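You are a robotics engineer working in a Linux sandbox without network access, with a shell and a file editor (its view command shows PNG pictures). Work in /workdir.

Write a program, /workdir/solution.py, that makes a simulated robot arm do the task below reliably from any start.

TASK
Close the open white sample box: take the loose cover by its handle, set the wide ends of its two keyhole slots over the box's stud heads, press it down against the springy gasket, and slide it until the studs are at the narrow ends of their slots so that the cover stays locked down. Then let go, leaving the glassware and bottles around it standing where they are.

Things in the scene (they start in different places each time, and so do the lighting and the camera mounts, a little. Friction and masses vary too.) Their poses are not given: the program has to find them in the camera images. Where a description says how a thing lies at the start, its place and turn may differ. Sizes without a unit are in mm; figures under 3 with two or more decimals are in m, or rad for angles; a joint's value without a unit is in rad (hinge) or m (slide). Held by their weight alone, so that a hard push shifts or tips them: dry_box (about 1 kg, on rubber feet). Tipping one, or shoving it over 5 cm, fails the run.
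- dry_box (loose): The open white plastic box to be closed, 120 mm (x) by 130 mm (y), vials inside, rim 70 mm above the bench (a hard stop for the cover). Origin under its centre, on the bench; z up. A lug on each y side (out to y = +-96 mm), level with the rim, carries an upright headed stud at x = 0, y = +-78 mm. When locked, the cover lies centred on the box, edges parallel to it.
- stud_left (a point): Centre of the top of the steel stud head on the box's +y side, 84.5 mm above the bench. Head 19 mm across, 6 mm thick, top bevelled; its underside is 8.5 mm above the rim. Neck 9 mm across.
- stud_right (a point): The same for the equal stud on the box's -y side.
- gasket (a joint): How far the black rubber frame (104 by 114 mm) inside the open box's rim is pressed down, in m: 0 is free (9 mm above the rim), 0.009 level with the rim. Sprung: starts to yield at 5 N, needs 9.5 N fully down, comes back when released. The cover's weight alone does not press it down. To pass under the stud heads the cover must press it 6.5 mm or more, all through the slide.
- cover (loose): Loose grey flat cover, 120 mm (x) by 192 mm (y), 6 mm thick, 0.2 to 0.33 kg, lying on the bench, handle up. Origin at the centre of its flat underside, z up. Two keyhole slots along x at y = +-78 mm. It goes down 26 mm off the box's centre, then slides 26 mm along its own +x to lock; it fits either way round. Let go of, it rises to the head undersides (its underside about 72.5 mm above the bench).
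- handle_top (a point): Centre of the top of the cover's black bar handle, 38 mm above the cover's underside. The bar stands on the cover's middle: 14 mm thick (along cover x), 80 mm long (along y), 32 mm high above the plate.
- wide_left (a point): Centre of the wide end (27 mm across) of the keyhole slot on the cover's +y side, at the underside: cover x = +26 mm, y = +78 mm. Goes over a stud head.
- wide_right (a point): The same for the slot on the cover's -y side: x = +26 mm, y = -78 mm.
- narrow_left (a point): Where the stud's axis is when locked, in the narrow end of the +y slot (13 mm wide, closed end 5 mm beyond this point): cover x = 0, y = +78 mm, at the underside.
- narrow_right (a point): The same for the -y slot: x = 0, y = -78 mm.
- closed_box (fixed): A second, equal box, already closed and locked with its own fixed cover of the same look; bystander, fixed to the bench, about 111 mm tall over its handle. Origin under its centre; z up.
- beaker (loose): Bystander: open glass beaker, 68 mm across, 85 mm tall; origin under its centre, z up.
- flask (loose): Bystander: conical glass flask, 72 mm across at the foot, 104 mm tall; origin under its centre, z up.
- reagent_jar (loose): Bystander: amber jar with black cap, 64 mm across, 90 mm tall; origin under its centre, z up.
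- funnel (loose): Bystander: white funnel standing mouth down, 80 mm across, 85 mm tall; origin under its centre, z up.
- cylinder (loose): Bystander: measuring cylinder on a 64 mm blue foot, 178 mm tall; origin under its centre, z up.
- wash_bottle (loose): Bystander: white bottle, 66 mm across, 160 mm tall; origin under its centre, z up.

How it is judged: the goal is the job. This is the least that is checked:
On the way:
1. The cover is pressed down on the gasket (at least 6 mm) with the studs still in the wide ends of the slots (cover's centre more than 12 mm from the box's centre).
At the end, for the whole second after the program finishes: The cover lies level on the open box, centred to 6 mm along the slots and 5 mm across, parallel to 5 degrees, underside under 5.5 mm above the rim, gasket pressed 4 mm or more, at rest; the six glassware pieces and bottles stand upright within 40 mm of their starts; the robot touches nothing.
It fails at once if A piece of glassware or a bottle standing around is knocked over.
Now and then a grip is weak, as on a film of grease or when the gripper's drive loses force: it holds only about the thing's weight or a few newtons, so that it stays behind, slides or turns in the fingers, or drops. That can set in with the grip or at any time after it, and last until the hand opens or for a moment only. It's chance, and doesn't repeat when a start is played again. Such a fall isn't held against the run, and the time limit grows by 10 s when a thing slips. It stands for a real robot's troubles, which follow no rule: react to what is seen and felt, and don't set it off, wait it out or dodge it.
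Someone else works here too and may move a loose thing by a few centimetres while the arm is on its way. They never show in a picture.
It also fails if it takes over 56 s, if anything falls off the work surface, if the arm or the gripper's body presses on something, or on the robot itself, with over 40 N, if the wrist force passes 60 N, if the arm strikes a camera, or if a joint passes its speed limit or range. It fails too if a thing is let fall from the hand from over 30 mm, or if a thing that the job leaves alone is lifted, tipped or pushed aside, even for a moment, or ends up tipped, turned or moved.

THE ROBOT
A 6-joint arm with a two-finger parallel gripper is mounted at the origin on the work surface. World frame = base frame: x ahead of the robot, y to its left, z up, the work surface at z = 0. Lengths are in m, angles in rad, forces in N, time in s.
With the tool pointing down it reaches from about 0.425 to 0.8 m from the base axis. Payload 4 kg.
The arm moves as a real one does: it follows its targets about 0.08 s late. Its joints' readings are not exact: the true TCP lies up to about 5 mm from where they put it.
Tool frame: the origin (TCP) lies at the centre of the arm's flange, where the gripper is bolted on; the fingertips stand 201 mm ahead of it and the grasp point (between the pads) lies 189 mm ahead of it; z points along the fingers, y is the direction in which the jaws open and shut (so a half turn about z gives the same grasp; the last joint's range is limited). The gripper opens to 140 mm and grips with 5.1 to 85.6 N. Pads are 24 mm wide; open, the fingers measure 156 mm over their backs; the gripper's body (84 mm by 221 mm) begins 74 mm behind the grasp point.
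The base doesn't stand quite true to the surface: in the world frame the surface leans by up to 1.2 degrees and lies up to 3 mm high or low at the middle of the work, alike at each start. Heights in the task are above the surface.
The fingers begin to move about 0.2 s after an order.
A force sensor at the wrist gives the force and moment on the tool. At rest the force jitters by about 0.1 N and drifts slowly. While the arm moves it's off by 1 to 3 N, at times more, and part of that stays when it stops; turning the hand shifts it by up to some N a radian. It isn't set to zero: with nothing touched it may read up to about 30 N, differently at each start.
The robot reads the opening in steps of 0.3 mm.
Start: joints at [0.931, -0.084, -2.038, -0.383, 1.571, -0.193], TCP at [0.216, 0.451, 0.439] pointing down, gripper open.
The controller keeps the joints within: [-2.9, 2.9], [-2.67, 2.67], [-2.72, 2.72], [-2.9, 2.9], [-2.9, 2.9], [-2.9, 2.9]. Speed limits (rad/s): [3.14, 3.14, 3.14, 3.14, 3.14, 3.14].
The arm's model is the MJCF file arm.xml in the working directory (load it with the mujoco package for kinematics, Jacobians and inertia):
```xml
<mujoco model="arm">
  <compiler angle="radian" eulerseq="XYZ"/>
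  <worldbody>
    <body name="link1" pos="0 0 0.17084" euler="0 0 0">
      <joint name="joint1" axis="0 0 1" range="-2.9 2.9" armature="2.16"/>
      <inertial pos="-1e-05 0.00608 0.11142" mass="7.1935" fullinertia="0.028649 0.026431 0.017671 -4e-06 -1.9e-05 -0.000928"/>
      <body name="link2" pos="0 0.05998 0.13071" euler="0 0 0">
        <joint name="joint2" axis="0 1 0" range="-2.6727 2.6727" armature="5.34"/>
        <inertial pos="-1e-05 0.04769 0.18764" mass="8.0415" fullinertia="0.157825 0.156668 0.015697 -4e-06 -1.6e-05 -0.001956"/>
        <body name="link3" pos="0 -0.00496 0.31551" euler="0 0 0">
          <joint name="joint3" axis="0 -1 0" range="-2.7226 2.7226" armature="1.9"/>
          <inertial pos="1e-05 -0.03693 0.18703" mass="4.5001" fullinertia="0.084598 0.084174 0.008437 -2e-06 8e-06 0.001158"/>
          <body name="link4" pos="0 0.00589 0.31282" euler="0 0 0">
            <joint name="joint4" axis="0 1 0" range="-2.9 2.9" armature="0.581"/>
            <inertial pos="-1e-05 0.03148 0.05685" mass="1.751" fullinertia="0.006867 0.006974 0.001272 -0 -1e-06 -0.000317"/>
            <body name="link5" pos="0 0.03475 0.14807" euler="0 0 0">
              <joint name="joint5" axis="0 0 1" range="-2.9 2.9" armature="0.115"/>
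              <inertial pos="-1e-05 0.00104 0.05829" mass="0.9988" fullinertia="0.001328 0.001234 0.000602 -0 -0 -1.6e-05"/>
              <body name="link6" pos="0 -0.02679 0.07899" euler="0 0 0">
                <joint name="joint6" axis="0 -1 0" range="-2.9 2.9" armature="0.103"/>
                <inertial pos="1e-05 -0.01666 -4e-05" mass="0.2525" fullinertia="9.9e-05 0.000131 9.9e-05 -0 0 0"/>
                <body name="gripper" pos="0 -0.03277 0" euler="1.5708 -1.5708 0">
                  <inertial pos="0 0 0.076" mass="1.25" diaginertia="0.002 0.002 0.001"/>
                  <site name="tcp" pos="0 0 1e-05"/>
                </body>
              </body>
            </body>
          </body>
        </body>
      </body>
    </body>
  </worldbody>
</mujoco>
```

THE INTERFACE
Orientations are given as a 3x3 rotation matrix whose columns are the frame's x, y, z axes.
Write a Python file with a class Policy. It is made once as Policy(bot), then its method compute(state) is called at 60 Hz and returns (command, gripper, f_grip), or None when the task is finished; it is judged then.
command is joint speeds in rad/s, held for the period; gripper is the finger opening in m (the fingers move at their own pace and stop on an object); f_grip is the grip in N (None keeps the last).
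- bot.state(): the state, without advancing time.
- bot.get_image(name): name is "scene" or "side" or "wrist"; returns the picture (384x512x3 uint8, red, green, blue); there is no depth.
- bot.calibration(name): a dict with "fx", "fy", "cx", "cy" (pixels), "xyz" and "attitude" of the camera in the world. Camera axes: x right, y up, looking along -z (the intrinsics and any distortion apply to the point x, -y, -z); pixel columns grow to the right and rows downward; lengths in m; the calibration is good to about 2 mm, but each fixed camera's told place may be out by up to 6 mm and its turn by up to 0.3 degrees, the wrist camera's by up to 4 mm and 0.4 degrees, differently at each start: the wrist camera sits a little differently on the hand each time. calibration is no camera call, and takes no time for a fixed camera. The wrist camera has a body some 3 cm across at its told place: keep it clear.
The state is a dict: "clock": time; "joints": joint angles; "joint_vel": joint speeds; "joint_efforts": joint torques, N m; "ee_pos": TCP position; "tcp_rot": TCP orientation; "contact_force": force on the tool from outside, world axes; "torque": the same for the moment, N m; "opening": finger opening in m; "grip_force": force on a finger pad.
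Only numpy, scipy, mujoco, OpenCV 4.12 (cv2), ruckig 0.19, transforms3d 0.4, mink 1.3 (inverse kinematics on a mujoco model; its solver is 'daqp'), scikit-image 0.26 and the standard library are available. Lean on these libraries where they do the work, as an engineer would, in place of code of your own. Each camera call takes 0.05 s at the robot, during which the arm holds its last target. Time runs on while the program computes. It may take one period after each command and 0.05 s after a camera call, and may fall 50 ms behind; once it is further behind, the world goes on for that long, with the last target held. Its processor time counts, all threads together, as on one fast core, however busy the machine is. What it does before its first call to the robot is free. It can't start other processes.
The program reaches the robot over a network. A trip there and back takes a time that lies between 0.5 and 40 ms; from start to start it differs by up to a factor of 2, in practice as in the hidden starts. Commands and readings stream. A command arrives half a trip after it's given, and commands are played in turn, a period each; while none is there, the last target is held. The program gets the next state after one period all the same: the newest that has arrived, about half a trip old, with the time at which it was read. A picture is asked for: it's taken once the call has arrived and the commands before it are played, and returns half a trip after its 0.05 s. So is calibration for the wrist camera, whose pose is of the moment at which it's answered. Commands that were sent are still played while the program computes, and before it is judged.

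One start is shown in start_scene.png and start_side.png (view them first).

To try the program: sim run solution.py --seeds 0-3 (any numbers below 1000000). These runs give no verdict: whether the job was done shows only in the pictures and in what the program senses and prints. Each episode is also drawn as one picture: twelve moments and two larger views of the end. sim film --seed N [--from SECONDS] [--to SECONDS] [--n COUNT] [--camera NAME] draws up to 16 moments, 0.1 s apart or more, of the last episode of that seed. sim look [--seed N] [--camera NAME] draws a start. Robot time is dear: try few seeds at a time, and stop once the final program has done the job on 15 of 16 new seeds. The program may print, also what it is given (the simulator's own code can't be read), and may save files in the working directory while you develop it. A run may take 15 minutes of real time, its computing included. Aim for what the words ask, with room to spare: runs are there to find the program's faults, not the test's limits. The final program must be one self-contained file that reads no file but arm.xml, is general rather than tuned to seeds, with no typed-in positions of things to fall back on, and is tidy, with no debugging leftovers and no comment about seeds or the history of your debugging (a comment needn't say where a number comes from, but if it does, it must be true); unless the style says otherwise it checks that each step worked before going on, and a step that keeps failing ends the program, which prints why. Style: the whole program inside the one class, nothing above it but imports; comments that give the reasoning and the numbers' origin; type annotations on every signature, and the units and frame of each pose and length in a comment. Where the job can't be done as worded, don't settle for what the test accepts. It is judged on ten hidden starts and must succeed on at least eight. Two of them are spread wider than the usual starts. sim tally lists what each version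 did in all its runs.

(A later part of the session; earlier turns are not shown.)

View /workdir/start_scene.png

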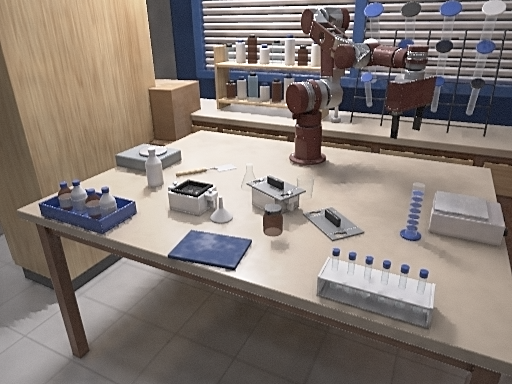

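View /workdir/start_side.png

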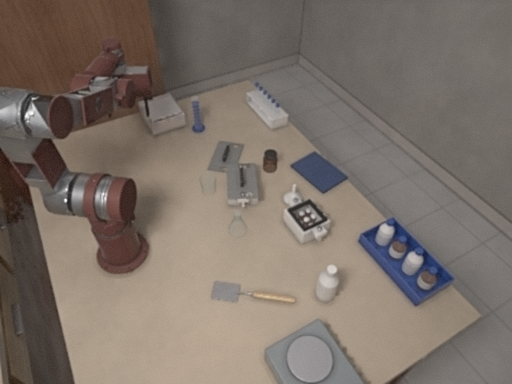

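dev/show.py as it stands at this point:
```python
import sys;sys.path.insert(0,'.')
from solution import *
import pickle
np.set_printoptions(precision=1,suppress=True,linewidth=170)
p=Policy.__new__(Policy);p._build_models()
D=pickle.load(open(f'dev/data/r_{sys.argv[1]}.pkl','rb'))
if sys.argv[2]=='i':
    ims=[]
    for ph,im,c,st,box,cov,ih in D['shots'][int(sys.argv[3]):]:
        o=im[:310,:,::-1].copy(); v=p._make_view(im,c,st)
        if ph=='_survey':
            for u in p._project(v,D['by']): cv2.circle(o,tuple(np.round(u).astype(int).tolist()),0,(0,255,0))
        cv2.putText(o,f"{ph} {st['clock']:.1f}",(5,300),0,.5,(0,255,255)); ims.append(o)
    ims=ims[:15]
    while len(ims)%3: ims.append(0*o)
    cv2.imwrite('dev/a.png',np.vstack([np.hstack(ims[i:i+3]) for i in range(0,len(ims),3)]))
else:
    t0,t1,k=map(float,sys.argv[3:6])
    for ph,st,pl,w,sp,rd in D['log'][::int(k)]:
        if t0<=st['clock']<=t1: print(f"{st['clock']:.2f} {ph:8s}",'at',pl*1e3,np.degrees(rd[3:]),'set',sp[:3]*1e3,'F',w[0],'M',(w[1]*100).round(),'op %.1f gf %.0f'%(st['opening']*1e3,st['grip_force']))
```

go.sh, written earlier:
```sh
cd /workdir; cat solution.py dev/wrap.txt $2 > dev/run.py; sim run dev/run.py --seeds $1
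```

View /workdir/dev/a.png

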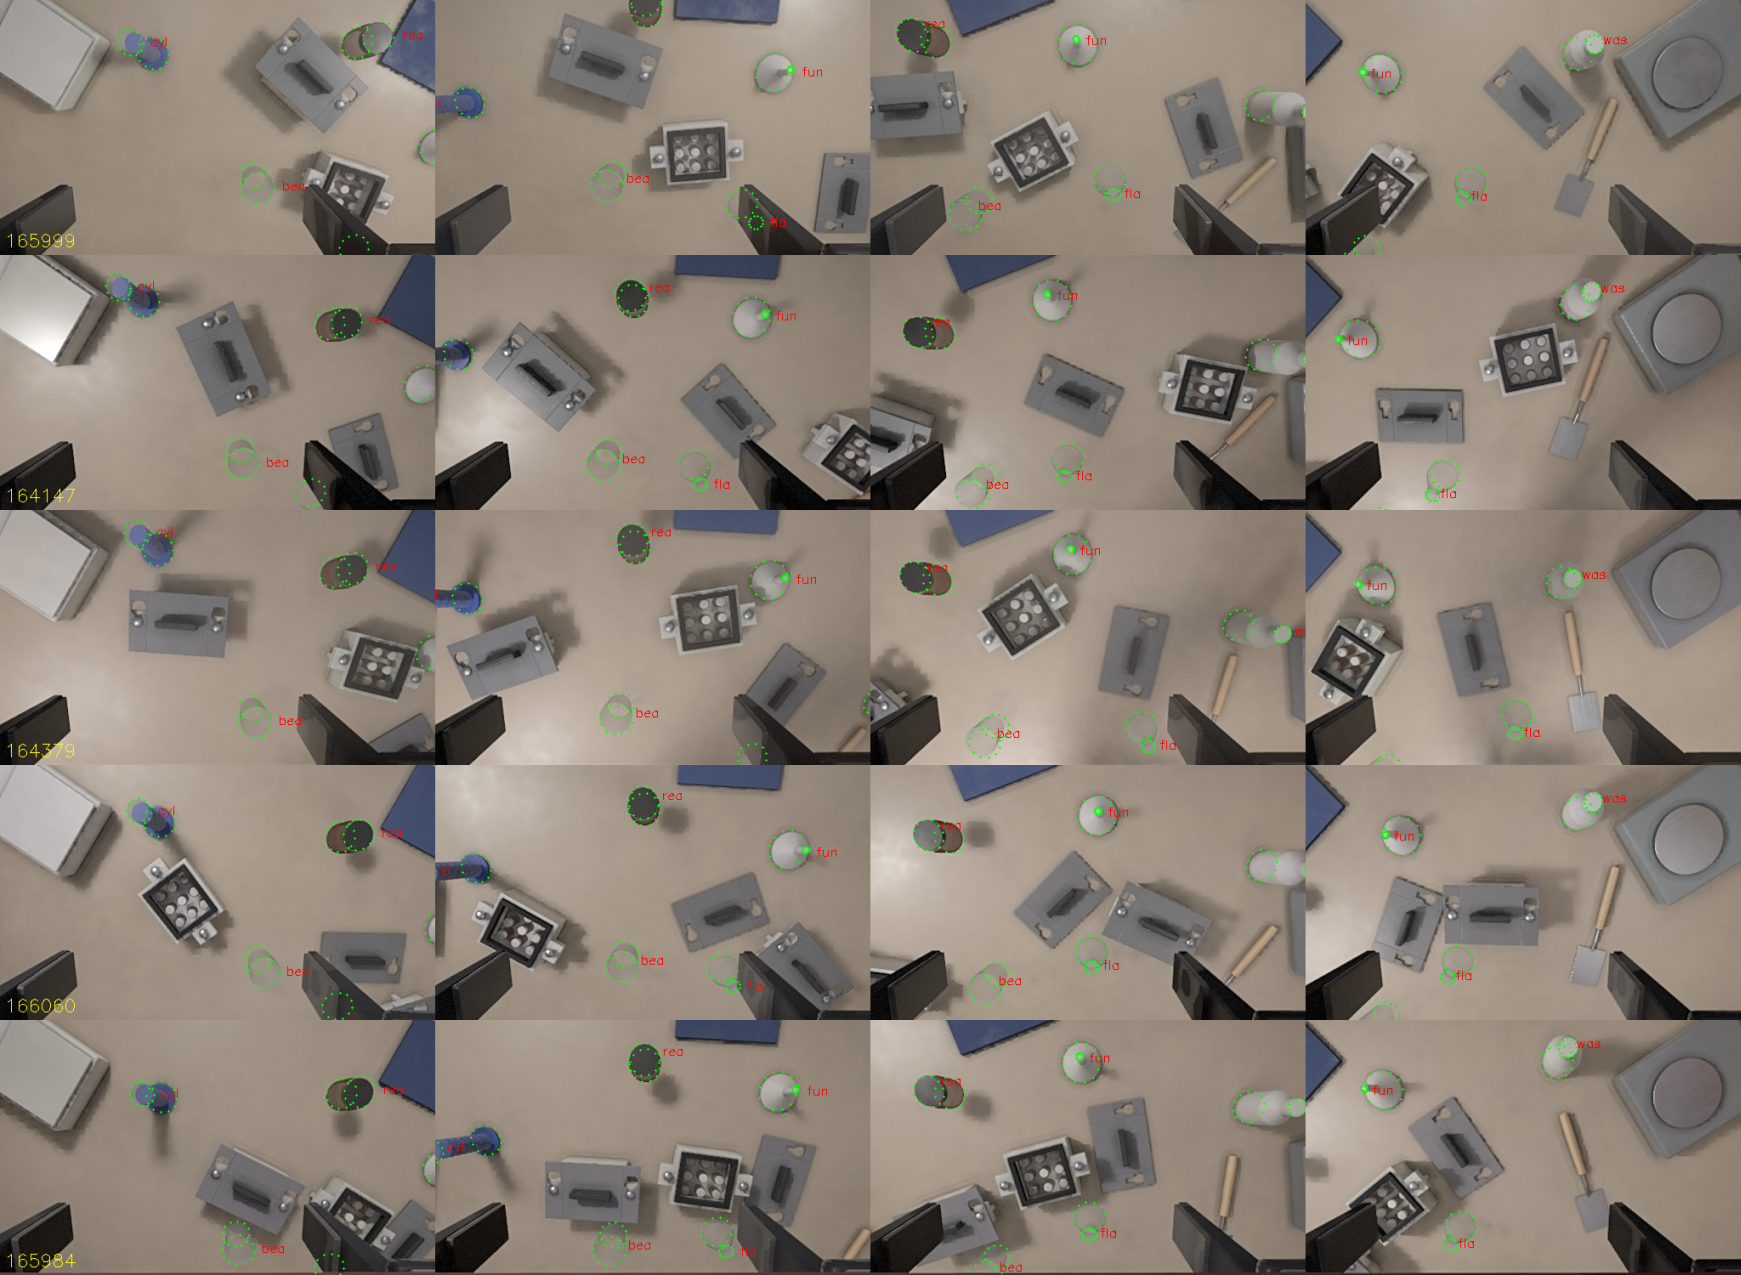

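```bash
cd /workdir; sh dev/go.sh 4-9
```

```text
seed 4: ran (27.79 s, 1.11 s of it while the program computed)
  peaks (forces smoothed over 0.04 s; joint_speed as a share of its limit): {'wrist_N': 12.58, 'joint_speed': 0.58}
  printed:
    [5.9] plan 3.14 box [545.3 353.7 -10.1] yaw 160.7 n [0.47, 0.17] cover [521.2  56.6 -14.6] yaw -173.6 n [1.7, 0.09]
    [10.1] plan 1.57 box [547.5 352.6 -12. ] yaw 160.7 n [1.44, 0.45] cover [521.2  56.6 -14.6] yaw -173.6 n [1.7, 0.09]
    [15.1] held [-1.  -0.4  0.8] [-0.1  0.4  0.2] dz 0.8 sc 0.96
    [15.1] height 0.105
    [17.4] held [-1.  -0.4  1.6] [-0.3  0.4  0.2] dz 0.8 sc 0.95
    [17.4] seebox [-0.4  2.4 -0.9] [-0.  -0.   0.3] 0.95 168
    [18.8] held [-0.9 -0.3  1.5] [-0.5  0.5  0.4] dz -0.1 sc 0.96
    [18.8] seebox [-0.4  0.   0.6] [ 0.  -0.  -0.1] 1.00 80
    [26.4] stud None cover in box [-1.  -0.5 73.5] [-0.1  0.6 -0.2]
    26.4 s: locked, the studs are seen 1.0 mm from the narrow ends
    [26.4] tag 165741
seed 5: ran (48.28 s, 1.98 s of it while the program computed)
  peaks (forces smoothed over 0.04 s; joint_speed as a share of its limit): {'wrist_N': 13.58, 'joint_speed': 0.58}
  printed:
    [5.9] plan 3.14 box [ 588.5 -298.3   -4.7] yaw 169.8 n [-0.0, 0.0] cover [462.8 400.5 -24.5] yaw -156.6 n [0.26, -0.89]
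    [8.9] plan 3.14 box [ 587.4 -297.3   -7.3] yaw 169.8 n [1.04, -0.49] cover [462.8 400.5 -24.5] yaw -156.6 n [0.26, -0.89]
    13.5 s: the hand met something on its way
    [17.6] fallen [468.1 381.1 -15.2] yaw -155.9 n [1.04, 0.34] 0.95 270
    [17.6] plan 3.14 box [ 587.4 -297.3   -7.3] yaw 169.8 n [1.04, -0.49] cover [468.1 381.1 -15.2] yaw -155.9 n [1.04, 0.34]
    21.0 s: the hand met something on its way
    [25.1] fallen [472.3 369.1 -15.9] yaw -155.2 n [1.21, -0.33] 0.95 270
    [25.1] plan 3.14 box [ 587.4 -297.3   -7.3] yaw 169.8 n [1.04, -0.49] cover [472.3 369.1 -15.9] yaw -155.2 n [1.21, -0.33]
    28.1 s: the hand met something on its way
    [32.3] fallen [476.2 357.4 -17.1] yaw -154.8 n [1.02, 0.34] 0.93 270
    [32.3] plan 3.14 box [ 587.4 -297.3   -7.3] yaw 169.8 n [1.04, -0.49] cover [476.2 357.4 -17.1] yaw -154.8 n [1.02, 0.34]
    35.4 s: the hand met something on its way
    [39.5] fallen [470.2 368.6 -15.5] yaw -155.5 n [1.12, -0.25] 0.94 270
    [39.5] plan 3.14 box [ 587.4 -297.3   -7.3] yaw 169.8 n [1.04, -0.49] cover [470.2 368.6 -15.5] yaw -155.5 n [1.12, -0.25]
    42.6 s: the hand met something on its way
    [46.8] fallen [474.  356.9 -15.1] yaw -155.1 n [1.36, -0.2] 0.96 270
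    Giving up: the cover is still not locked after five tries
    [46.8] tag 164763
seed 6: ran (27.53 s, 1.11 s of it while the program computed)
  peaks (forces smoothed over 0.04 s; joint_speed as a share of its limit): {'wrist_N': 19.21, 'joint_speed': 0.58}
  printed:
    [5.9] plan 0.0 box [ 559.5 -281.9    0.3] yaw -5.9 n [0.29, 0.08] cover [533.7 156.8  -7.2] yaw 51.2 n [1.4, 0.06]
    [8.8] plan 0.0 box [ 557.8 -283.6   -2.6] yaw -5.9 n [1.6, -0.29] cover [533.7 156.8  -7.2] yaw 51.2 n [1.4, 0.06]
    [14.2] held [0.1 0.  1. ] [ 0.1  0.2 -0.1] dz 1.0 sc 0.91
    [14.2] height 0.13
    [17.2] held [ 0.1 -0.1  0.8] [ 0.1 -0.2 -0.2] dz -0.2 sc 0.94
    [17.2] seebox [ 0.2 -0.2  0.3] [ 0. -0.  0.] 0.96 206
    [18.6] held [ 0.1 -0.1  0.8] [ 0.1 -0.4 -0.2] dz -0.0 sc 0.88
    [18.6] seebox [-0.1 -0.5  0.6] [-0.  -0.  -0.1] 0.95 141
    [26.2] stud 6.055903082091696e-05 cover in box [ 0.2 -1.8 71.5] [ 0.2 -0.2 -0.2]
    26.2 s: locked, the studs are seen 0.1 mm from the narrow ends
    [26.2] tag 164304
seed 7: ran (28.9 s, 1.12 s of it while the program computed)
  peaks (forces smoothed over 0.04 s; joint_speed as a share of its limit): {'wrist_N': 16.56, 'joint_speed': 0.58}
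  printed:
    [5.9] plan 0.0 box [ 600.9 -244.5   -2.4] yaw -12.6 n [0.33, -0.24] cover [511.8 104.2  -8.7] yaw -25.6 n [-0.06, 0.26]
    [8.9] plan 0.0 box [ 601.  -246.4   -4.7] yaw -12.7 n [1.51, 0.1] cover [511.8 104.2  -8.7] yaw -25.6 n [-0.06, 0.26]
    [14.0] held [0.6 1.9 1. ] [0.  0.2 0.1] dz 1.0 sc 0.92
    [14.0] height 0.105
    [16.6] held [0.9 2.  0.8] [0.  0.1 0.2] dz -0.3 sc 0.91
    [16.6] seebox [ 0.1  0.2 -0.1] [ 0.  -0.   0.1] 0.85 201
    [17.7] held [0.8 2.1 0.8] [-0.   0.1  0.3] dz 0.0 sc 0.92
    [17.7] seebox [ 0.  -0.2 -0.3] [ 0.   0.  -0.1] 1.00 117
    [27.5] stud 0.0009102113286963975 cover in box [-2.5 -0.  71.3] [ 0.   0.6 -0.1]
    27.5 s: locked, the studs are seen 0.9 mm from the narrow ends
    [27.5] tag 163524
seed 8: ran (30.93 s, 1.23 s of it while the program computed)
  peaks (forces smoothed over 0.04 s; joint_speed as a share of its limit): {'wrist_N': 19.74, 'joint_speed': 0.58}; upsets: ['cover was moved 16 mm at 12.4 s']
  printed:
    [5.9] plan 0.0 box [424.4 262.7  -2.4] yaw 12.7 n [1.15, 0.49] cover [ 453.7 -289.6   -5.4] yaw -6.7 n [1.27, -0.26]
    [9.9] plan 0.0 box [424.  262.5  -5.5] yaw 12.8 n [1.81, 0.98] cover [ 453.7 -289.6   -5.4] yaw -6.7 n [1.27, -0.26]
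    [13.6] plan 0.0 box [424.  262.5  -5.5] yaw 12.8 n [1.81, 0.98] cover [ 462.5 -278.    -2.8] yaw -6.5 n [1.67, 0.1]
    [16.9] held [0.4 2.3 0.9] [ 0.1  0.7 -0.1] dz 0.8 sc 0.89
    [16.9] height 0.13
    [20.5] held [0.3 2.3 0.6] [ 0.1  0.5 -0. ] dz -0.3 sc 0.88
    [20.5] seebox [0.3 0.  0.2] [-0.  -0.  -0.1] 0.94 203
    [21.8] held [0.4 2.2 0.5] [ 0.1  0.4 -0. ] dz -0.1 sc 0.90
    [21.8] seebox [0.1 0.3 1. ] [-0.  -0.   0.1] 1.00 117
    [29.6] stud -0.00016597015396141446 cover in box [ 0.   0.5 71.7] [ 0.  -0.2  0. ]
    29.6 s: locked, the studs are seen -0.2 mm from the narrow ends
    [29.6] tag 167429
seed 9: ran (28.07 s, 1.28 s of it while the program computed)
  peaks (forces smoothed over 0.04 s; joint_speed as a share of its limit): {'wrist_N': 15.84, 'joint_speed': 0.58}; upsets: ['cover was moved 22 mm at 10.6 s']
  printed:
    [5.9] plan 0.0 box [ 569.7 -273.5   -2.3] yaw 12.5 n [0.2, -0.34] cover [637.5 -51.8  -9.9] yaw 93.0 n [0.59, -0.78]
    [8.9] plan 0.0 box [ 567.9 -273.2   -3.8] yaw 12.5 n [1.18, -0.17] cover [637.5 -51.8  -9.9] yaw 93.0 n [0.59, -0.78]
    [11.8] plan 0.0 box [ 567.9 -273.2   -3.8] yaw 12.5 n [1.18, -0.17] cover [616.8 -63.4  -5.6] yaw 93.1 n [0.82, 1.65]
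    [15.3] held [ 0.  -0.5  0.7] [ 0.1 -0.1  0. ] dz 0.5 sc 0.96
    [15.3] height 0.105
    [17.7] held [-0.2 -0.5  0.9] [0.2 0.8 0.1] dz 0.3 sc 0.97
    [17.7] seebox [-0.3  0.  -0. ] [ 0.  -0.   0.1] 0.92 201
    [18.9] held [-0.7 -0.2 -3.9] [ 0.3  1.1 -0.1] dz -4.8 sc 0.89
    [18.9] seebox [-0.1 -0.3  0.3] [ 0.  0. -0.] 1.00 117
    [26.7] stud None cover in box [ 0.1 -0.5 71.5] [0.1 0.2 0.2]
    26.7 s: locked, the studs are seen -0.1 mm from the narrow ends
    [26.7] tag 164868
seed 4 drawn, picture: /workdir/pics/film_18_4.png
seed 5 drawn, picture: /workdir/pics/film_18_5.png
seed 6 drawn, picture: /workdir/pics/film_18_6.png
seed 7 drawn, picture: /workdir/pics/film_18_7.png
seed 8 drawn, picture: /workdir/pics/film_18_8.png
seed 9 drawn, picture: /workdir/pics/film_18_9.png
6 run
```

```bash
cd /workdir; python dev/show.py 164763 i 0;python dev/show.py 164763 l 12.4 14.6 6; python dev/show.py 164304 l 20.5 25 9; python dev/show.py 167429 l 24 28 9
```

View /workdir/dev/a.png

View /workdir/pics/film_18_5.png

```text
12.47 _pick    at [ 249.5 -662.2  239.9] [  51.8 -171.5    0.5] set [ 249.6 -661.9  239.5] F [3.6 3.7 0.4] M [ 23. -24.  19.] op 109.9 gf 0
12.62 _pick    at [ 249.8 -662.1  239.5] [  51.9 -171.5    0.5] set [ 249.6 -661.8  239.4] F [0.1 0.2 0. ] M [ 1. -2.  0.] op 109.9 gf 0
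12.72 _pick    at [ 250.  -661.9  239.5] [  51.9 -171.5    0.5] set [ 250.2 -660.2  237.8] F [-0.  -0.1 -0.1] M [ 2. -1.  0.] op 109.9 gf 0
12.82 _pick    at [ 250.9 -660.8  239.1] [  51.9 -170.9    0.7] set [ 251.5 -656.1  233.7] F [ 0.1 -1.   1.1] M [-4. -4.  1.] op 109.9 gf 0
12.92 _pick    at [ 252.4 -656.4  234.2] [  51.8 -170.2    0.7] set [ 253.  -651.6  229.1] F [ 0.2  0.4 -0.8] M [ 2. -4. -0.] op 109.9 gf 0
13.02 _pick    at [ 254.1 -651.7  228.7] [  51.7 -169.5    0.6] set [ 254.1 -649.4  223.9] F [1.2 1.1 0.1] M [ 7. -8. -0.] op 109.9 gf 0
13.12 _pick    at [ 254.9 -649.9  223.5] [  51.5 -169.1    0.6] set [ 253.9 -649.2  217.9] F [ 0.6 -0.4 -0.7] M [ 7. -8.  1.] op 109.9 gf 0
13.22 _pick    at [ 254.8 -649.4  216.7] [  51.6 -169.2    0.5] set [ 253.6 -649.1  211.9] F [ 1.   0.2 -1.3] M [ 4. -7.  1.] op 109.9 gf 0
13.32 _pick    at [ 254.3 -649.2  210.6] [  51.7 -169.5    0.5] set [ 253.3 -649.   205.9] F [ 0.2 -0.4 -0.7] M [ 3. -6. -1.] op 109.9 gf 0
13.42 _pick    at [ 253.7 -649.2  205.1] [  51.7 -169.5    0.6] set [ 253.  -648.9  200. ] F [0.3 0.4 0.4] M [ 5. -6.  1.] op 109.9 gf 0
13.52 _let_go  at [ 253.4 -649.2  199.8] [  51.5 -169.1    0.6] set [ 253.4 -649.2  199.8] F [ 4.9  2.6 14.9] M [ 99. -44. -19.] op 109.9 gf 8
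13.62 _let_go  at [ 252.5 -649.5  200.1] [  51.5 -168.9    0.7] set [ 253.4 -649.2  199.8] F [-0.3 -0.8  2.7] M [-7. 16.  7.] op 109.9 gf 1
13.72 _let_go  at [ 252.9 -649.5  200.1] [  51.6 -169.     0.6] set [ 253.4 -649.2  199.8] F [-0.5 -0.3  2.1] M [ 1. 20.  7.] op 109.9 gf 1
13.82 _let_go  at [ 253.4 -649.8  200.2] [  51.6 -169.     0.8] set [ 253.4 -649.2  199.8] F [ 1.9 -2.   4.4] M [-16. -17.   3.] op 120.5 gf 2
13.92 _let_go  at [ 253.3 -649.6  200.2] [  51.6 -169.1    0.8] set [ 253.4 -649.2  200.2] F [ 0.7 -1.2  4.6] M [-4. -4.  2.] op 132.9 gf 2
14.02 _let_go  at [ 253.7 -649.5  200.3] [  51.7 -169.1    0.7] set [ 253.6 -649.1  203.9] F [-0.  -1.7  2.9] M [-16.   9.   8.] op 134.6 gf 1
14.12 _let_go  at [ 254.4 -648.2  201.7] [  51.7 -169.6    0.4] set [ 254.  -648.9  212.9] F [ 1.5  0.2 -1.2] M [ 9. -9. -0.] op 134.9 gf 0
14.22 _let_go  at [ 254.9 -648.4  212.2] [  51.7 -169.4    0.5] set [ 254.6 -648.6  224.3] F [ 1.3 -0.9 -0.2] M [ 2. -8. -0.] op 134.9 gf 0
14.32 _let_go  at [ 255.  -648.5  225.5] [  51.6 -169.2    0.6] set [ 255.1 -648.4  234.2] F [-0.6  0.1  0.9] M [ 4. -7.  1.] op 134.9 gf 0
14.42 _take_stock at [ 255.4 -648.5  235.8] [  51.6 -169.1    0.7] set [ 255.4 -648.3  239. ] F [-0.9  0.1  1. ] M [ 4. -7.  1.] op 134.9 gf 0
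14.52 _take_stock at [ 255.6 -648.4  240.3] [  51.5 -169.1    0.7] set [ 257.4 -648.2  239.7] F [ 0.3 -0.3  1. ] M [ 0. -5.  0.] op 134.9 gf 0
20.55 _seat    at [-25.3   0.1  72.3] [ 0.2 -0.1  0. ] set [-26.    0.   71.1] F [-2.   0.5  8. ] M [26. -5. 15.] op 79.5 gf 60
20.70 _seat    at [-25.3   0.1  71.6] [ 0.2 -0.1  0.1] set [-26.    0.   70.3] F [-2.3  0.6  8.1] M [26. -5. 15.] op 79.5 gf 60
20.85 _seat    at [-25.3   0.1  70.9] [ 0.2 -0.1  0.1] set [-26.    0.   69.6] F [-2.6  0.9  8.6] M [20. -5. 15.] op 79.5 gf 60
21.00 _seat    at [-25.2   0.1  70.2] [ 0.2 -0.1  0.1] set [-26.    0.   68.8] F [-4.7  1.9 11.3] M [28. -0. 16.] op 79.5 gf 60
21.15 _slide   at [-24.7  -0.2  70.2] [ 0.2 -0.2  0. ] set [-24.    0.   68.9] F [-8.4  3.1 15.3] M [45.  0.  5.] op 79.5 gf 60
21.30 _slide   at [-22.8  -1.   70.3] [ 0.2 -0.1 -0. ] set [-21.8   0.   69. ] F [-7.9  2.9 14.4] M [25.  9.  5.] op 79.5 gf 60
21.45 _slide   at [-20.9  -1.6  70.3] [ 0.2 -0.1 -0.1] set [-19.5   0.   69.1] F [-7.8  1.7 14.6] M [34.  7.  3.] op 79.5 gf 60
21.60 _slide   at [-18.8  -2.   70.3] [ 0.2 -0.1 -0.1] set [-17.3   0.   69.2] F [-7.9  0.4 13.9] M [46.  5.  3.] op 79.5 gf 60
21.75 _slide   at [-16.8  -2.3  70.4] [ 0.2 -0.  -0.1] set [-15.    0.   69.2] F [-8.5  0.4 14.1] M [30. -6.  2.] op 79.5 gf 60
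21.90 _slide   at [-14.6  -2.5  70.4] [ 0.2 -0.  -0.1] set [-12.8   0.   69.3] F [-8.3  0.7 13.8] M [18. -3.  4.] op 79.5 gf 60
22.05 _slide   at [-12.4  -2.6  70.4] [ 0.2 -0.  -0.1] set [-10.5   0.   69.3] F [-8.2 -0.1 13.2] M [30.  1.  4.] op 79.5 gf 60
22.20 _slide   at [-10.2  -2.7  70.4] [ 0.2 -0.  -0.1] set [-8.3  0.  69.3] F [-8.5  0.2 13.8] M [20. -3.  4.] op 79.5 gf 60
22.35 _slide   at [-8.  -2.7 70.5] [ 0.2 -0.  -0.1] set [-6.   0.  69.4] F [-9.2  0.1 13.5] M [ 20. -17.   2.] op 79.5 gf 60
22.50 _slide   at [-5.7 -2.7 70.5] [ 0.2 -0.  -0.1] set [-3.8  0.  69.4] F [-8.4  0.2 13.3] M [19.  0.  2.] op 79.5 gf 60
22.65 _slide   at [-3.7 -2.7 70.5] [ 0.2 -0.  -0.1] set [-2.7  0.  69.4] F [-8.5  0.6 13.2] M [ 8. -4.  2.] op 79.5 gf 60
22.80 _slide   at [-3.  -2.7 70.5] [ 0.2 -0.  -0.1] set [-1.9  0.  69.5] F [-8.5  0.5 13.4] M [12. -1.  2.] op 79.5 gf 60
22.95 _slide   at [-2.3 -2.7 70.5] [ 0.2 -0.  -0.1] set [-1.2  0.  69.5] F [-8.5  0.4 13.2] M [12. -2.  1.] op 79.5 gf 60
23.10 _slide   at [-1.5 -2.7 70.5] [ 0.2 -0.  -0.1] set [-0.4  0.  69.5] F [-8.5  0.1 13.5] M [17. -3.  1.] op 79.5 gf 60
23.25 _slide   at [-0.8 -2.7 70.6] [ 0.2 -0.  -0.1] set [ 0.3  0.  69.5] F [-8.3  0.  13.3] M [16.  2.  1.] op 79.5 gf 60
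23.40 _slide   at [-0.  -2.8 70.6] [ 0.2 -0.  -0.1] set [ 1.1  0.  69.6] F [-8.6 -0.  13.4] M [17. -5.  1.] op 79.5 gf 60
23.55 _slide   at [ 0.7 -2.8 70.6] [ 0.2 -0.  -0.1] set [ 1.8  0.  69.6] F [-8.4 -0.1 13.6] M [17. -2.  0.] op 79.5 gf 60
23.70 _let_go  at [ 1.  -2.8 70.6] [ 0.2  0.  -0.1] set [ 1.2  0.  70.2] F [-13.1   1.4  16.9] M [27.  2.  6.] op 79.5 gf 60
23.85 _let_go  at [ 0.8 -2.7 71.6] [ 0.2 -0.1 -0.1] set [ 0.2  0.  71.4] F [ 0.9 -3.8  7.8] M [ -9. -16.   7.] op 79.5 gf 60
24.00 _let_go  at [ 0.8 -2.7 72.8] [ 0.2 -0.1 -0.1] set [ 0.6  0.  72.6] F [ 1.9 -4.1  6.6] M [-7.  2.  6.] op 79.5 gf 60
24.15 _let_go  at [ 0.7 -2.7 73.1] [ 0.2 -0.  -0.1] set [ 1.   0.  73.1] F [ 3.  -5.   4.3] M [-30.  -6.   5.] op 79.5 gf 60
24.30 _let_go  at [ 0.6 -2.4 73.1] [ 0.3  0.  -0.1] set [ 1.   0.  73.1] F [ 1.3 -4.6  5.6] M [18. 13.  2.] op 80.4 gf 1
24.45 _let_go  at [-0.3  1.2 70.8] [0.7 0.2 0. ] set [ 1.  -0.  73.3] F [-0.5 -0.5  1.4] M [ 10. -10.   0.] op 101.9 gf 0
24.60 _let_go  at [-0.7  1.5 71.9] [0.8 0.3 0. ] set [ 1.  -0.1 79.7] F [-0.   0.1  0.9] M [-1.  3. -0.] op 104.5 gf 0
24.75 _let_go  at [ 0.   1.  84.1] [0.7 0.2 0. ] set [ 1.1 -0.2 95.7] F [-1.3 -0.9  1. ] M [ 20. -27.  -0.] op 104.5 gf 0
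24.90 _let_go  at [  1.7  -0.  103.7] [ 0.5 -0.1  0. ] set [  1.2  -0.3 109.8] F [1.2 0.1 2.1] M [-0. 29. -1.] op 104.5 gf 0
24.10 _seat    at [-25.2   0.4  72.4] [ 0.3 -0.1  0. ] set [-26.    0.   71.1] F [-1.2 -1.5  8.4] M [49. -0. 10.] op 79.5 gf 60
24.25 _seat    at [-25.2   0.4  71.6] [ 0.4 -0.1  0. ] set [-26.    0.   70.3] F [-0.9 -0.9  8.5] M [39. -1. 11.] op 79.5 gf 60
24.40 _seat    at [-25.2   0.4  70.9] [ 0.4 -0.1  0. ] set [-26.    0.   69.6] F [-1.3 -0.8  8.9] M [36. -3. 12.] op 79.5 gf 60
24.55 _seat    at [-25.1   0.5  70.3] [ 0.5 -0.1  0. ] set [-26.    0.   68.8] F [-3.8 -2.3 12.2] M [61.  8. 16.] op 79.5 gf 60
24.70 _slide   at [-24.5   0.6  70.2] [ 0.6 -0.2  0. ] set [-23.7   0.   69.2] F [-10.7  -3.   20.2] M [44. 14.  7.] op 79.5 gf 60
24.85 _slide   at [-22.7   0.8  70.2] [ 0.7 -0.1  0. ] set [-21.5   0.   69.6] F [-10.5  -0.9  18.2] M [-5.  5. -5.] op 79.5 gf 60
25.00 _slide   at [-20.8   0.9  70.3] [ 0.7 -0.1  0.1] set [-19.2   0.   70. ] F [-9.  -0.5 16.6] M [-9. 25. -4.] op 79.5 gf 60
25.15 _slide   at [-18.8   0.9  70.3] [ 0.7 -0.1  0.1] set [-17.    0.   70.2] F [-9.1 -0.5 15.1] M [-4. 13. -3.] op 79.5 gf 60
25.30 _slide   at [-16.6   0.9  70.3] [ 0.7 -0.   0.1] set [-14.7   0.   70.3] F [-8.9 -0.3 15.3] M [-6. 12. -3.] op 79.5 gf 60
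25.45 _slide   at [-14.5   0.9  70.4] [ 0.7 -0.   0.1] set [-12.5   0.   70.4] F [-8.6 -0.4 14.1] M [-3. 14. -3.] op 79.5 gf 60
25.60 _slide   at [-12.3   0.9  70.4] [ 0.7 -0.   0.1] set [-10.2   0.   70.5] F [-8.8 -0.3 14. ] M [-5.  8. -3.] op 79.5 gf 60
25.75 _slide   at [-10.1   0.9  70.5] [0.7 0.  0.1] set [-8.   0.  70.6] F [-9.1 -0.6 14.4] M [ 0. -0. -2.] op 79.5 gf 60
25.90 _slide   at [-7.9  0.9 70.5] [0.7 0.  0.1] set [-5.7  0.  70.7] F [-8.8 -0.3 14.2] M [-4.  5. -3.] op 79.5 gf 60
26.05 _slide   at [-5.7  0.9 70.5] [0.7 0.  0.1] set [-3.5  0.  70.8] F [-8.6 -0.3 13.9] M [-4.  9. -2.] op 79.5 gf 60
26.20 _slide   at [-3.7  0.9 70.6] [0.7 0.  0.1] set [-2.4  0.  70.9] F [-8.5 -0.2 13.6] M [-3.  4. -3.] op 79.5 gf 60
26.35 _slide   at [-3.   0.9 70.6] [0.7 0.  0.1] set [-1.7  0.  70.9] F [-8.4 -0.2 13.6] M [-5.  8. -3.] op 79.5 gf 60
26.50 _slide   at [-2.3  0.9 70.6] [0.7 0.  0.1] set [-0.9  0.  70.9] F [-8.1 -0.1 13.7] M [-7. 14. -3.] op 79.5 gf 60
26.65 _slide   at [-1.5  0.9 70.6] [0.7 0.  0.1] set [-0.2  0.  71. ] F [-8.5 -0.2 13.4] M [-4.  7. -3.] op 79.5 gf 60
26.80 _slide   at [-0.8  0.9 70.6] [0.7 0.  0.1] set [ 0.6  0.  71. ] F [-8.7  0.1 13.3] M [-12.   0.  -3.] op 79.5 gf 60
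26.95 _slide   at [-0.1  0.9 70.6] [0.7 0.  0.1] set [ 1.3  0.  71. ] F [-8.8 -0.3 13.4] M [-3. -2. -2.] op 79.5 gf 60
27.10 _slide   at [ 0.7  0.9 70.6] [0.7 0.  0.1] set [ 2.1  0.  71.1] F [-8.8 -0.6 13.4] M [ 4. -2. -2.] op 79.5 gf 60
27.25 _let_go  at [ 1.2  0.9 70.6] [0.7 0.1 0.1] set [ 2.1  0.  71.4] F [-13.5  -1.3  17.6] M [-0.  3.  1.] op 79.5 gf 60
27.40 _let_go  at [ 1.   0.9 71.3] [0.7 0.  0.1] set [ 0.4  0.  72.6] F [-1.   1.2  7.9] M [ 0.  3. 10.] op 79.5 gf 60
27.55 _let_go  at [ 0.9  0.9 73.2] [ 0.7 -0.1  0.1] set [ 0.4  0.  73.6] F [3.9 1.9 3.2] M [-7.  3.  9.] op 79.5 gf 60
27.70 _let_go  at [ 0.4  0.6 73.2] [0.7 0.  0. ] set [ 0.4  0.  73.6] F [5.1 2.3 1.9] M [ -0. -10.   1.] op 79.5 gf 60
27.85 _let_go  at [-1.1 -0.2 71.7] [0.6 0.3 0. ] set [ 0.4  0.  73.6] F [-0.5  0.   2. ] M [-0. -8. -0.] op 93.6 gf 0
28.00 _let_go  at [-0.8 -0.2 72.5] [0.6 0.2 0. ] set [ 0.4 -0.  75.8] F [-0.6 -0.1  2.6] M [ -0. -13.  -1.] op 103.9 gf 0
```

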